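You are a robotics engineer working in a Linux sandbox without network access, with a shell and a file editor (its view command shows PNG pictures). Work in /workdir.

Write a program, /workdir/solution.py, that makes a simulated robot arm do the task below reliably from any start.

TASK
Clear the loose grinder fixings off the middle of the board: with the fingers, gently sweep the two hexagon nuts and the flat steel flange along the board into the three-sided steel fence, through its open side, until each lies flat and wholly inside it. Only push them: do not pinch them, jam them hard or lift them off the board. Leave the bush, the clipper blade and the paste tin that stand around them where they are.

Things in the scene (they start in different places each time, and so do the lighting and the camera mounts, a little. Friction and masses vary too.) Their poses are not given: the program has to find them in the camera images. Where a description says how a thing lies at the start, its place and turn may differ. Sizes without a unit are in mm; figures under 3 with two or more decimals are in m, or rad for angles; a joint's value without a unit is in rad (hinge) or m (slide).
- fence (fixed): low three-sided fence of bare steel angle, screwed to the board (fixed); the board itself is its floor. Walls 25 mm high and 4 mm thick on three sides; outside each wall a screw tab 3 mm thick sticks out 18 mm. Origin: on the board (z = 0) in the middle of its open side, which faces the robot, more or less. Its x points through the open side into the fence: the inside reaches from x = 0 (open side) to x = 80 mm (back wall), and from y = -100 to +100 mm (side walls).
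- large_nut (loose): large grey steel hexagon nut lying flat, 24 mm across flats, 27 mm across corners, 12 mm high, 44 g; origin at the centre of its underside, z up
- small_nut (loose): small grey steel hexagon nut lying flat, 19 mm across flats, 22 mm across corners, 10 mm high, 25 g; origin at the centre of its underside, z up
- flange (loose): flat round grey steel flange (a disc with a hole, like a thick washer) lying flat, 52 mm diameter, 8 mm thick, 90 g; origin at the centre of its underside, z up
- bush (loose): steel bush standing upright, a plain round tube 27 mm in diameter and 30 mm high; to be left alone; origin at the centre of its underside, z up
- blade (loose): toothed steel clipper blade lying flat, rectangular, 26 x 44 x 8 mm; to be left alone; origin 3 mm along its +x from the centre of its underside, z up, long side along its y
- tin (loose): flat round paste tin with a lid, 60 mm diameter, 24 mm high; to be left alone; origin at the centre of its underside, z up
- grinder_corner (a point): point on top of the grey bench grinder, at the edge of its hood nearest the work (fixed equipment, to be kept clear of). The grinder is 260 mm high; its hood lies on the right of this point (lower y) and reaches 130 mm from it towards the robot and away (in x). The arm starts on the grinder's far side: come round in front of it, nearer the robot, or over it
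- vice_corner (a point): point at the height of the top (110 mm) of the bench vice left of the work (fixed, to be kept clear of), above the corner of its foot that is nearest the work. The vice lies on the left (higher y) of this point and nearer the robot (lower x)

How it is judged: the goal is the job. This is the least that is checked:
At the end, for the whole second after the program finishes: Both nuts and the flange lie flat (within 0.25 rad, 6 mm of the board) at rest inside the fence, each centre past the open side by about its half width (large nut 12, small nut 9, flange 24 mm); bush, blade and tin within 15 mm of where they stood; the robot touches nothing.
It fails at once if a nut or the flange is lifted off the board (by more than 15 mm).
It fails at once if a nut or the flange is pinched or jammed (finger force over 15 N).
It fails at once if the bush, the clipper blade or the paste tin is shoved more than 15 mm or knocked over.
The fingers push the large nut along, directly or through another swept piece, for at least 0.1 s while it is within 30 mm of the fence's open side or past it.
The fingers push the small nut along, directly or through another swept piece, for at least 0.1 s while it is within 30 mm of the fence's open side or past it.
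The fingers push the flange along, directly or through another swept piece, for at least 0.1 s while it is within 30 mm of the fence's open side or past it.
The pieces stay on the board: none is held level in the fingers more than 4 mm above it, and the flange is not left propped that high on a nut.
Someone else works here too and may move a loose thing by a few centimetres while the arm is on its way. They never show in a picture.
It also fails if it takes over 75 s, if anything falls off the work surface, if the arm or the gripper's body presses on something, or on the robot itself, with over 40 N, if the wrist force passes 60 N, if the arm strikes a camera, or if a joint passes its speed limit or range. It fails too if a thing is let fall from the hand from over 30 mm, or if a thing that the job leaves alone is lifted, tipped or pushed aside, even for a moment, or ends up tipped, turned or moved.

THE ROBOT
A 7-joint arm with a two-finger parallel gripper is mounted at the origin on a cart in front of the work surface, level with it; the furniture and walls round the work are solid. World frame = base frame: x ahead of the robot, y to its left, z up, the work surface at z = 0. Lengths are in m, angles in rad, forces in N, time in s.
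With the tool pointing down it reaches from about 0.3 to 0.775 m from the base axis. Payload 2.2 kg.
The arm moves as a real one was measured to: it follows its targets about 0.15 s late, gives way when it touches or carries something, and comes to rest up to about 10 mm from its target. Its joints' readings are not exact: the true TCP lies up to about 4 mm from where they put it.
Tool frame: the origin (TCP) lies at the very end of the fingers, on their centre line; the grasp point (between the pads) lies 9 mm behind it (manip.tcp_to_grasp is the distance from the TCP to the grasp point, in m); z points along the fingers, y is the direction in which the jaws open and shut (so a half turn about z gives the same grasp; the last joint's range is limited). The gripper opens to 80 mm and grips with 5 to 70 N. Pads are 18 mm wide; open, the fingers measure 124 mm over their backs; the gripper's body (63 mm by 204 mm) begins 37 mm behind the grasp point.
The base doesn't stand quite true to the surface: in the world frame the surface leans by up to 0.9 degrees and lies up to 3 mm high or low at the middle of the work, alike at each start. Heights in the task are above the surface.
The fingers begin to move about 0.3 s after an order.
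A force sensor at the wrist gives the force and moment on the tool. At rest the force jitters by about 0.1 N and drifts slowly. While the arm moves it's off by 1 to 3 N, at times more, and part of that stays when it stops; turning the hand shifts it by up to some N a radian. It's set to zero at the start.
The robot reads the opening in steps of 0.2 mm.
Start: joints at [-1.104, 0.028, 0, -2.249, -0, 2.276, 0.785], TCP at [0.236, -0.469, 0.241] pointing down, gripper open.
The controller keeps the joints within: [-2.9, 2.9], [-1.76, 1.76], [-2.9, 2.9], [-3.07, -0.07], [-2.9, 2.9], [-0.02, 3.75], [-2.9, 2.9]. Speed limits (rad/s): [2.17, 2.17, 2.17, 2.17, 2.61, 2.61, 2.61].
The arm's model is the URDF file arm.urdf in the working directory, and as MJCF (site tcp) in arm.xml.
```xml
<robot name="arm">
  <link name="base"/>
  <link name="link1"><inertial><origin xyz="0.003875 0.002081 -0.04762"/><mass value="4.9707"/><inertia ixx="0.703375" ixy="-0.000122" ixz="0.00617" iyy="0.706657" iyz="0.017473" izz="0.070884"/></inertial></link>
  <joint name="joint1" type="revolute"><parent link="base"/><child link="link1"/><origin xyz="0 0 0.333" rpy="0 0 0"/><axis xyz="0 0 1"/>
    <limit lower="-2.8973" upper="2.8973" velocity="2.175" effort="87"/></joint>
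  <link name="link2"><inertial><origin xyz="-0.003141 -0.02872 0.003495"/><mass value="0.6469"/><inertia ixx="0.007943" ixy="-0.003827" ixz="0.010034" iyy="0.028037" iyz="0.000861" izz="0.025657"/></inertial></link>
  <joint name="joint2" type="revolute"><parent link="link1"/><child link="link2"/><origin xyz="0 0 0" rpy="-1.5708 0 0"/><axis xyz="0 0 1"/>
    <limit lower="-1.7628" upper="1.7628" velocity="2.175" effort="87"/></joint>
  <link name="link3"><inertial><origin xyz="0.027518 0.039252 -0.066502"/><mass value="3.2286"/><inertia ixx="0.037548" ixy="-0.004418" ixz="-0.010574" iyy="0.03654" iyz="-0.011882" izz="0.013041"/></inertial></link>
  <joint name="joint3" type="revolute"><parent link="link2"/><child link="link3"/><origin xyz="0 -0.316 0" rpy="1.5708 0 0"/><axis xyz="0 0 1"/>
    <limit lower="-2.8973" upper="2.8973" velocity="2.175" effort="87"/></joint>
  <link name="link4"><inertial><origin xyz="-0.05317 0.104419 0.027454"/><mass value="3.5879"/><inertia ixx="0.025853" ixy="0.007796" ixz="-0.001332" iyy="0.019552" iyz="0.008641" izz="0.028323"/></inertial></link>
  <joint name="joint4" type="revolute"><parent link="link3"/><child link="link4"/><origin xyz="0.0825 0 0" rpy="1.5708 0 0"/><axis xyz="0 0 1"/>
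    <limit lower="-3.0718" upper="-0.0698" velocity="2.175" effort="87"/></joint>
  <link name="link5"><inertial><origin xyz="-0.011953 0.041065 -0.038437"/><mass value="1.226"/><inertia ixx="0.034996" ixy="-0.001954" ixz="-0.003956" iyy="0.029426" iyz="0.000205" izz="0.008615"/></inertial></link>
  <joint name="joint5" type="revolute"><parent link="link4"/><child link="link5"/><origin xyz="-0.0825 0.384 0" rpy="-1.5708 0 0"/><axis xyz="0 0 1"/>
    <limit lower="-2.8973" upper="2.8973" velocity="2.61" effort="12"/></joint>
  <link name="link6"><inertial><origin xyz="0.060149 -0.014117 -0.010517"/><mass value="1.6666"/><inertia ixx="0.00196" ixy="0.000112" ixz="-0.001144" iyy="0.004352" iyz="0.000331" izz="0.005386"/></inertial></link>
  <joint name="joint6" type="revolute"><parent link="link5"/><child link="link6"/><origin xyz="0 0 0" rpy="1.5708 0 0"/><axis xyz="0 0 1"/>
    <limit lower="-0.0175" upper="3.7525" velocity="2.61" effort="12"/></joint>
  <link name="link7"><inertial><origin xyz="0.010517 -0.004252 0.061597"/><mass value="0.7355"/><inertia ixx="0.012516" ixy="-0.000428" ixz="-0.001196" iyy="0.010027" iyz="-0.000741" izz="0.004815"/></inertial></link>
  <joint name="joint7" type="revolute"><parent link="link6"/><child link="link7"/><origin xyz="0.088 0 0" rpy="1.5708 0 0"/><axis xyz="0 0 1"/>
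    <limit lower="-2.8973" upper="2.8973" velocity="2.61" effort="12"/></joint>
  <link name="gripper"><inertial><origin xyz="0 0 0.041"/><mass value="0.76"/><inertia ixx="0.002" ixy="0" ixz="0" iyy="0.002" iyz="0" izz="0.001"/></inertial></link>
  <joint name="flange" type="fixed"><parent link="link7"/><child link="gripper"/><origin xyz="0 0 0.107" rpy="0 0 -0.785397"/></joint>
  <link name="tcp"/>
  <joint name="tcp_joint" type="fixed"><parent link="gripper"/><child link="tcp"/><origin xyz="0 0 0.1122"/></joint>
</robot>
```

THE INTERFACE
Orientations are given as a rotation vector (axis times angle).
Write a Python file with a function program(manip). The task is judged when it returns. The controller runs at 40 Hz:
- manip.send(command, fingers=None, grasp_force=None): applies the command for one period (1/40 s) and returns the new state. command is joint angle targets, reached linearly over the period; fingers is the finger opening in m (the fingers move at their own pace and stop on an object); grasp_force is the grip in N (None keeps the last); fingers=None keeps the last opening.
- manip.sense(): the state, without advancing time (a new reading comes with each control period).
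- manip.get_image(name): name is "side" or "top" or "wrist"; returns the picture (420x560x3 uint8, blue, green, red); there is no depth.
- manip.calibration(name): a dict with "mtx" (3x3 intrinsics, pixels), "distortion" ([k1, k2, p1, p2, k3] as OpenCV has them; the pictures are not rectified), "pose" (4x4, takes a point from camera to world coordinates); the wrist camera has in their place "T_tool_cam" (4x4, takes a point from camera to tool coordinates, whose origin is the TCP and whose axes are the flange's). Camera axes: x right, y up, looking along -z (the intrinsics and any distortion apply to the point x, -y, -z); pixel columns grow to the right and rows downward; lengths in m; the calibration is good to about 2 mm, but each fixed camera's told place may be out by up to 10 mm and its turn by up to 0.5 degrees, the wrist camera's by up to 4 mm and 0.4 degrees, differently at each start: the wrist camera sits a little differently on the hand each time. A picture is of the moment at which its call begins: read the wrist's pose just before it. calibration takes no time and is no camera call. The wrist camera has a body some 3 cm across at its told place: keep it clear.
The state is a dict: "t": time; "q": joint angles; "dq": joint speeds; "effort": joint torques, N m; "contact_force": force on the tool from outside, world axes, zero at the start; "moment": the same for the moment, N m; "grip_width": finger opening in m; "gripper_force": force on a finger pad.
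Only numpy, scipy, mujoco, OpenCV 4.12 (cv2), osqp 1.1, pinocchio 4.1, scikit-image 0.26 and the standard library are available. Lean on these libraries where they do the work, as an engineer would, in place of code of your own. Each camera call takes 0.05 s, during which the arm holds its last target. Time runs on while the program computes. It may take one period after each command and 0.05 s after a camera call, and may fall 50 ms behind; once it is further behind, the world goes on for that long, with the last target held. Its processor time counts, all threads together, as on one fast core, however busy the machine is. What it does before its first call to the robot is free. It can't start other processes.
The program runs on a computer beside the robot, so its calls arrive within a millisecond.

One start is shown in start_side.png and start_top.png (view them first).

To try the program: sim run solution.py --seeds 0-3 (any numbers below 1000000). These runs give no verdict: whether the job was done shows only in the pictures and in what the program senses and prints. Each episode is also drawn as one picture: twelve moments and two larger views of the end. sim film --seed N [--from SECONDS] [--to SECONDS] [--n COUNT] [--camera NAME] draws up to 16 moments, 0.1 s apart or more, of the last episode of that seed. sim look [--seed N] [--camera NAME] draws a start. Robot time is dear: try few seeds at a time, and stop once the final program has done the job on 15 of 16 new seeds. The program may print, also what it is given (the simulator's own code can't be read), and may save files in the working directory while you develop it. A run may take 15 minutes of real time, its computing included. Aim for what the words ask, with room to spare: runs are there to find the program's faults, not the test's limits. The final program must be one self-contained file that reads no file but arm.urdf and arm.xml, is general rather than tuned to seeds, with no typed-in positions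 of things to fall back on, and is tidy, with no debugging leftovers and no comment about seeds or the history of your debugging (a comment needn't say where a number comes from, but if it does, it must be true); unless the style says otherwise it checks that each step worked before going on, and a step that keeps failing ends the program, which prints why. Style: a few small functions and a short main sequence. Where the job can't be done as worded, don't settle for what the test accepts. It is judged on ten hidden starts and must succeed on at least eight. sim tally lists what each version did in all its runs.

```bash
cd /workdir; ls -la; cat arm.xml; sim --help; nproc
```

View /workdir/start_side.png

View /workdir/start_top.png

```text
total 628
drwxr-xr-x  3 agent agent   4096 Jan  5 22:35 .
drwxr-xr-x 23 root  root    4096 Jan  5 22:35 ..
-rw-r--r--  1 agent agent   3571 Jan  1  1970 arm.urdf
-rw-r--r--  1 agent agent   2542 Jan  1  1970 arm.xml
drwxr-xr-x  2 agent agent   4096 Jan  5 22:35 pics
-rw-r--r--  1 agent agent 324932 Jan  1  1970 start_side.png
-rw-r--r--  1 agent agent 294735 Jan  1  1970 start_top.png
<mujoco model="arm">
  <compiler angle="radian" eulerseq="XYZ"/>
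  <worldbody>
    <body name="link1" pos="0 0 0.333" euler="0 0 0">
      <joint name="joint1" axis="0 0 1" range="-2.8973 2.8973" armature="0.178"/>
      <inertial pos="0.003875 0.002081 -0.04762" mass="4.9707" fullinertia="0.703375 0.706657 0.070884 -0.000122 0.00617 0.017473"/>
      <body name="link2" pos="0 0 0" euler="-1.5708 0 0">
        <joint name="joint2" axis="0 0 1" range="-1.7628 1.7628" armature="0.224"/>
        <inertial pos="-0.003141 -0.02872 0.003495" mass="0.6469" fullinertia="0.007943 0.028037 0.025657 -0.003827 0.010034 0.000861"/>
        <body name="link3" pos="0 -0.316 0" euler="1.5708 0 0">
          <joint name="joint3" axis="0 0 1" range="-2.8973 2.8973" armature="0.163"/>
          <inertial pos="0.027518 0.039252 -0.066502" mass="3.2286" fullinertia="0.037548 0.03654 0.013041 -0.004418 -0.010574 -0.011882"/>
          <body name="link4" pos="0.0825 0 0" euler="1.5708 0 0">
            <joint name="joint4" axis="0 0 1" range="-3.0718 -0.0698" armature="0.0147"/>
            <inertial pos="-0.05317 0.104419 0.027454" mass="3.5879" fullinertia="0.025853 0.019552 0.028323 0.007796 -0.001332 0.008641"/>
            <body name="link5" pos="-0.0825 0.384 0" euler="-1.5708 0 0">
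              <joint name="joint5" axis="0 0 1" range="-2.8973 2.8973" armature="0.0793"/>
              <inertial pos="-0.011953 0.041065 -0.038437" mass="1.226" fullinertia="0.034996 0.029426 0.008615 -0.001954 -0.003956 0.000205"/>
              <body name="link6" pos="0 0 0" euler="1.5708 0 0">
                <joint name="joint6" axis="0 0 1" range="-0.0175 3.7525" armature="0.0414"/>
                <inertial pos="0.060149 -0.014117 -0.010517" mass="1.6666" fullinertia="0.00196 0.004352 0.005386 0.000112 -0.001144 0.000331"/>
                <body name="link7" pos="0.088 0 0" euler="1.5708 0 0">
                  <joint name="joint7" axis="0 0 1" range="-2.8973 2.8973" armature="0.0268"/>
                  <inertial pos="0.010517 -0.004252 0.061597" mass="0.7355" fullinertia="0.012516 0.010027 0.004815 -0.000428 -0.001196 -0.000741"/>
                  <body name="gripper" pos="0 0 0.107" euler="0 0 -0.785397">
                    <inertial pos="0 0 0.041" mass="0.76" diaginertia="0.002 0.002 0.001"/>
                    <site name="tcp" pos="0 0 0.1122"/>
                  </body>
                </body>
              </body>
            </body>
          </body>
        </body>
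      </body>
    </body>
  </worldbody>
</mujoco>usage: sim [-h] {run,look,film,tally} ...

positional arguments:
  {run,look,film,tally}

options:
  -h, --help            show this help message and exit
4
```

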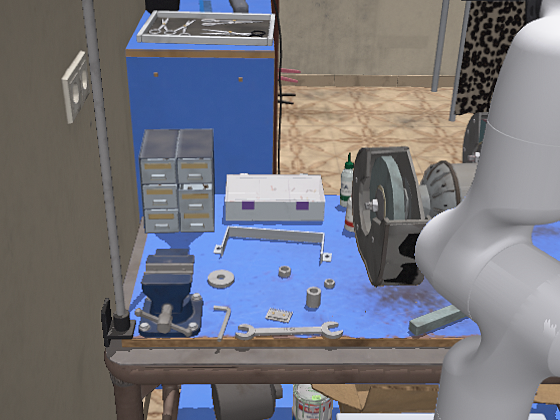

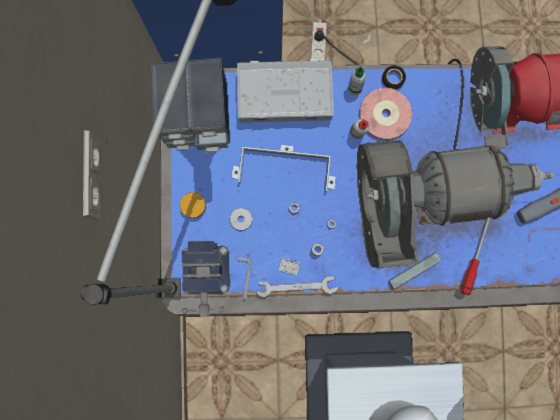

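```bash
cd /workdir; for c in run look film tally; do sim $c --help; done; for s in 1 2 3 4 5 6; do sim look --seed $s --camera top; done; sim look --seed 1 --camera wrist; ls pics; which python python3; python3 -c "import cv2,mujoco,matplotlib"
```

```text
usage: sim run [-h] [--seeds SEEDS] [--film] program

positional arguments:
  program

options:
  -h, --help     show this help message and exit
  --seeds SEEDS
  --film
usage: sim look [-h] [--seed SEED] [--camera CAMERA]

options:
  -h, --help       show this help message and exit
  --seed SEED
  --camera CAMERA
usage: sim film [-h] [--seed SEED] [--from START] [--to STOP] [--n N]
                [--camera CAMERA]

options:
  -h, --help       show this help message and exit
  --seed SEED
  --from START
  --to STOP
  --n N
  --camera CAMERA
usage: sim tally [-h] [program]

positional arguments:
  program

options:
  -h, --help  show this help message and exit
picture: /workdir/pics/look_1.png
picture: /workdir/pics/look_2.png
picture: /workdir/pics/look_3.png
picture: /workdir/pics/look_4.png
picture: /workdir/pics/look_5.png
picture: /workdir/pics/look_6.png
picture: /workdir/pics/look_7.png
look_1.png
look_2.png
look_3.png
look_4.png
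look_5.png
look_6.png
look_7.png
/bin/python
/bin/python3
Traceback (most recent call last):
  File "<string>", line 1, in <module>
    import cv2,mujoco,matplotlib
ModuleNotFoundError: No module named 'matplotlib'
```

```bash
cd /workdir; python -c "
import cv2,numpy as np
I=[cv2.imread(f'pics/look_{i}.png') for i in range(1,7)]
print(I[0].shape)
s=I[0].shape[1]/560
C=[cv2.resize(i[int(100*s):int(320*s),int(150*s):int(430*s)],(616,484),interpolation=cv2.INTER_CUBIC) for i in I]
cv2.imwrite('pics/m.png',np.vstack([np.hstack(C[:3]),np.hstack(C[3:])]))"
```

View /workdir/pics/m.png

View /workdir/pics/look_7.png

```text
(420, 560, 3)
```

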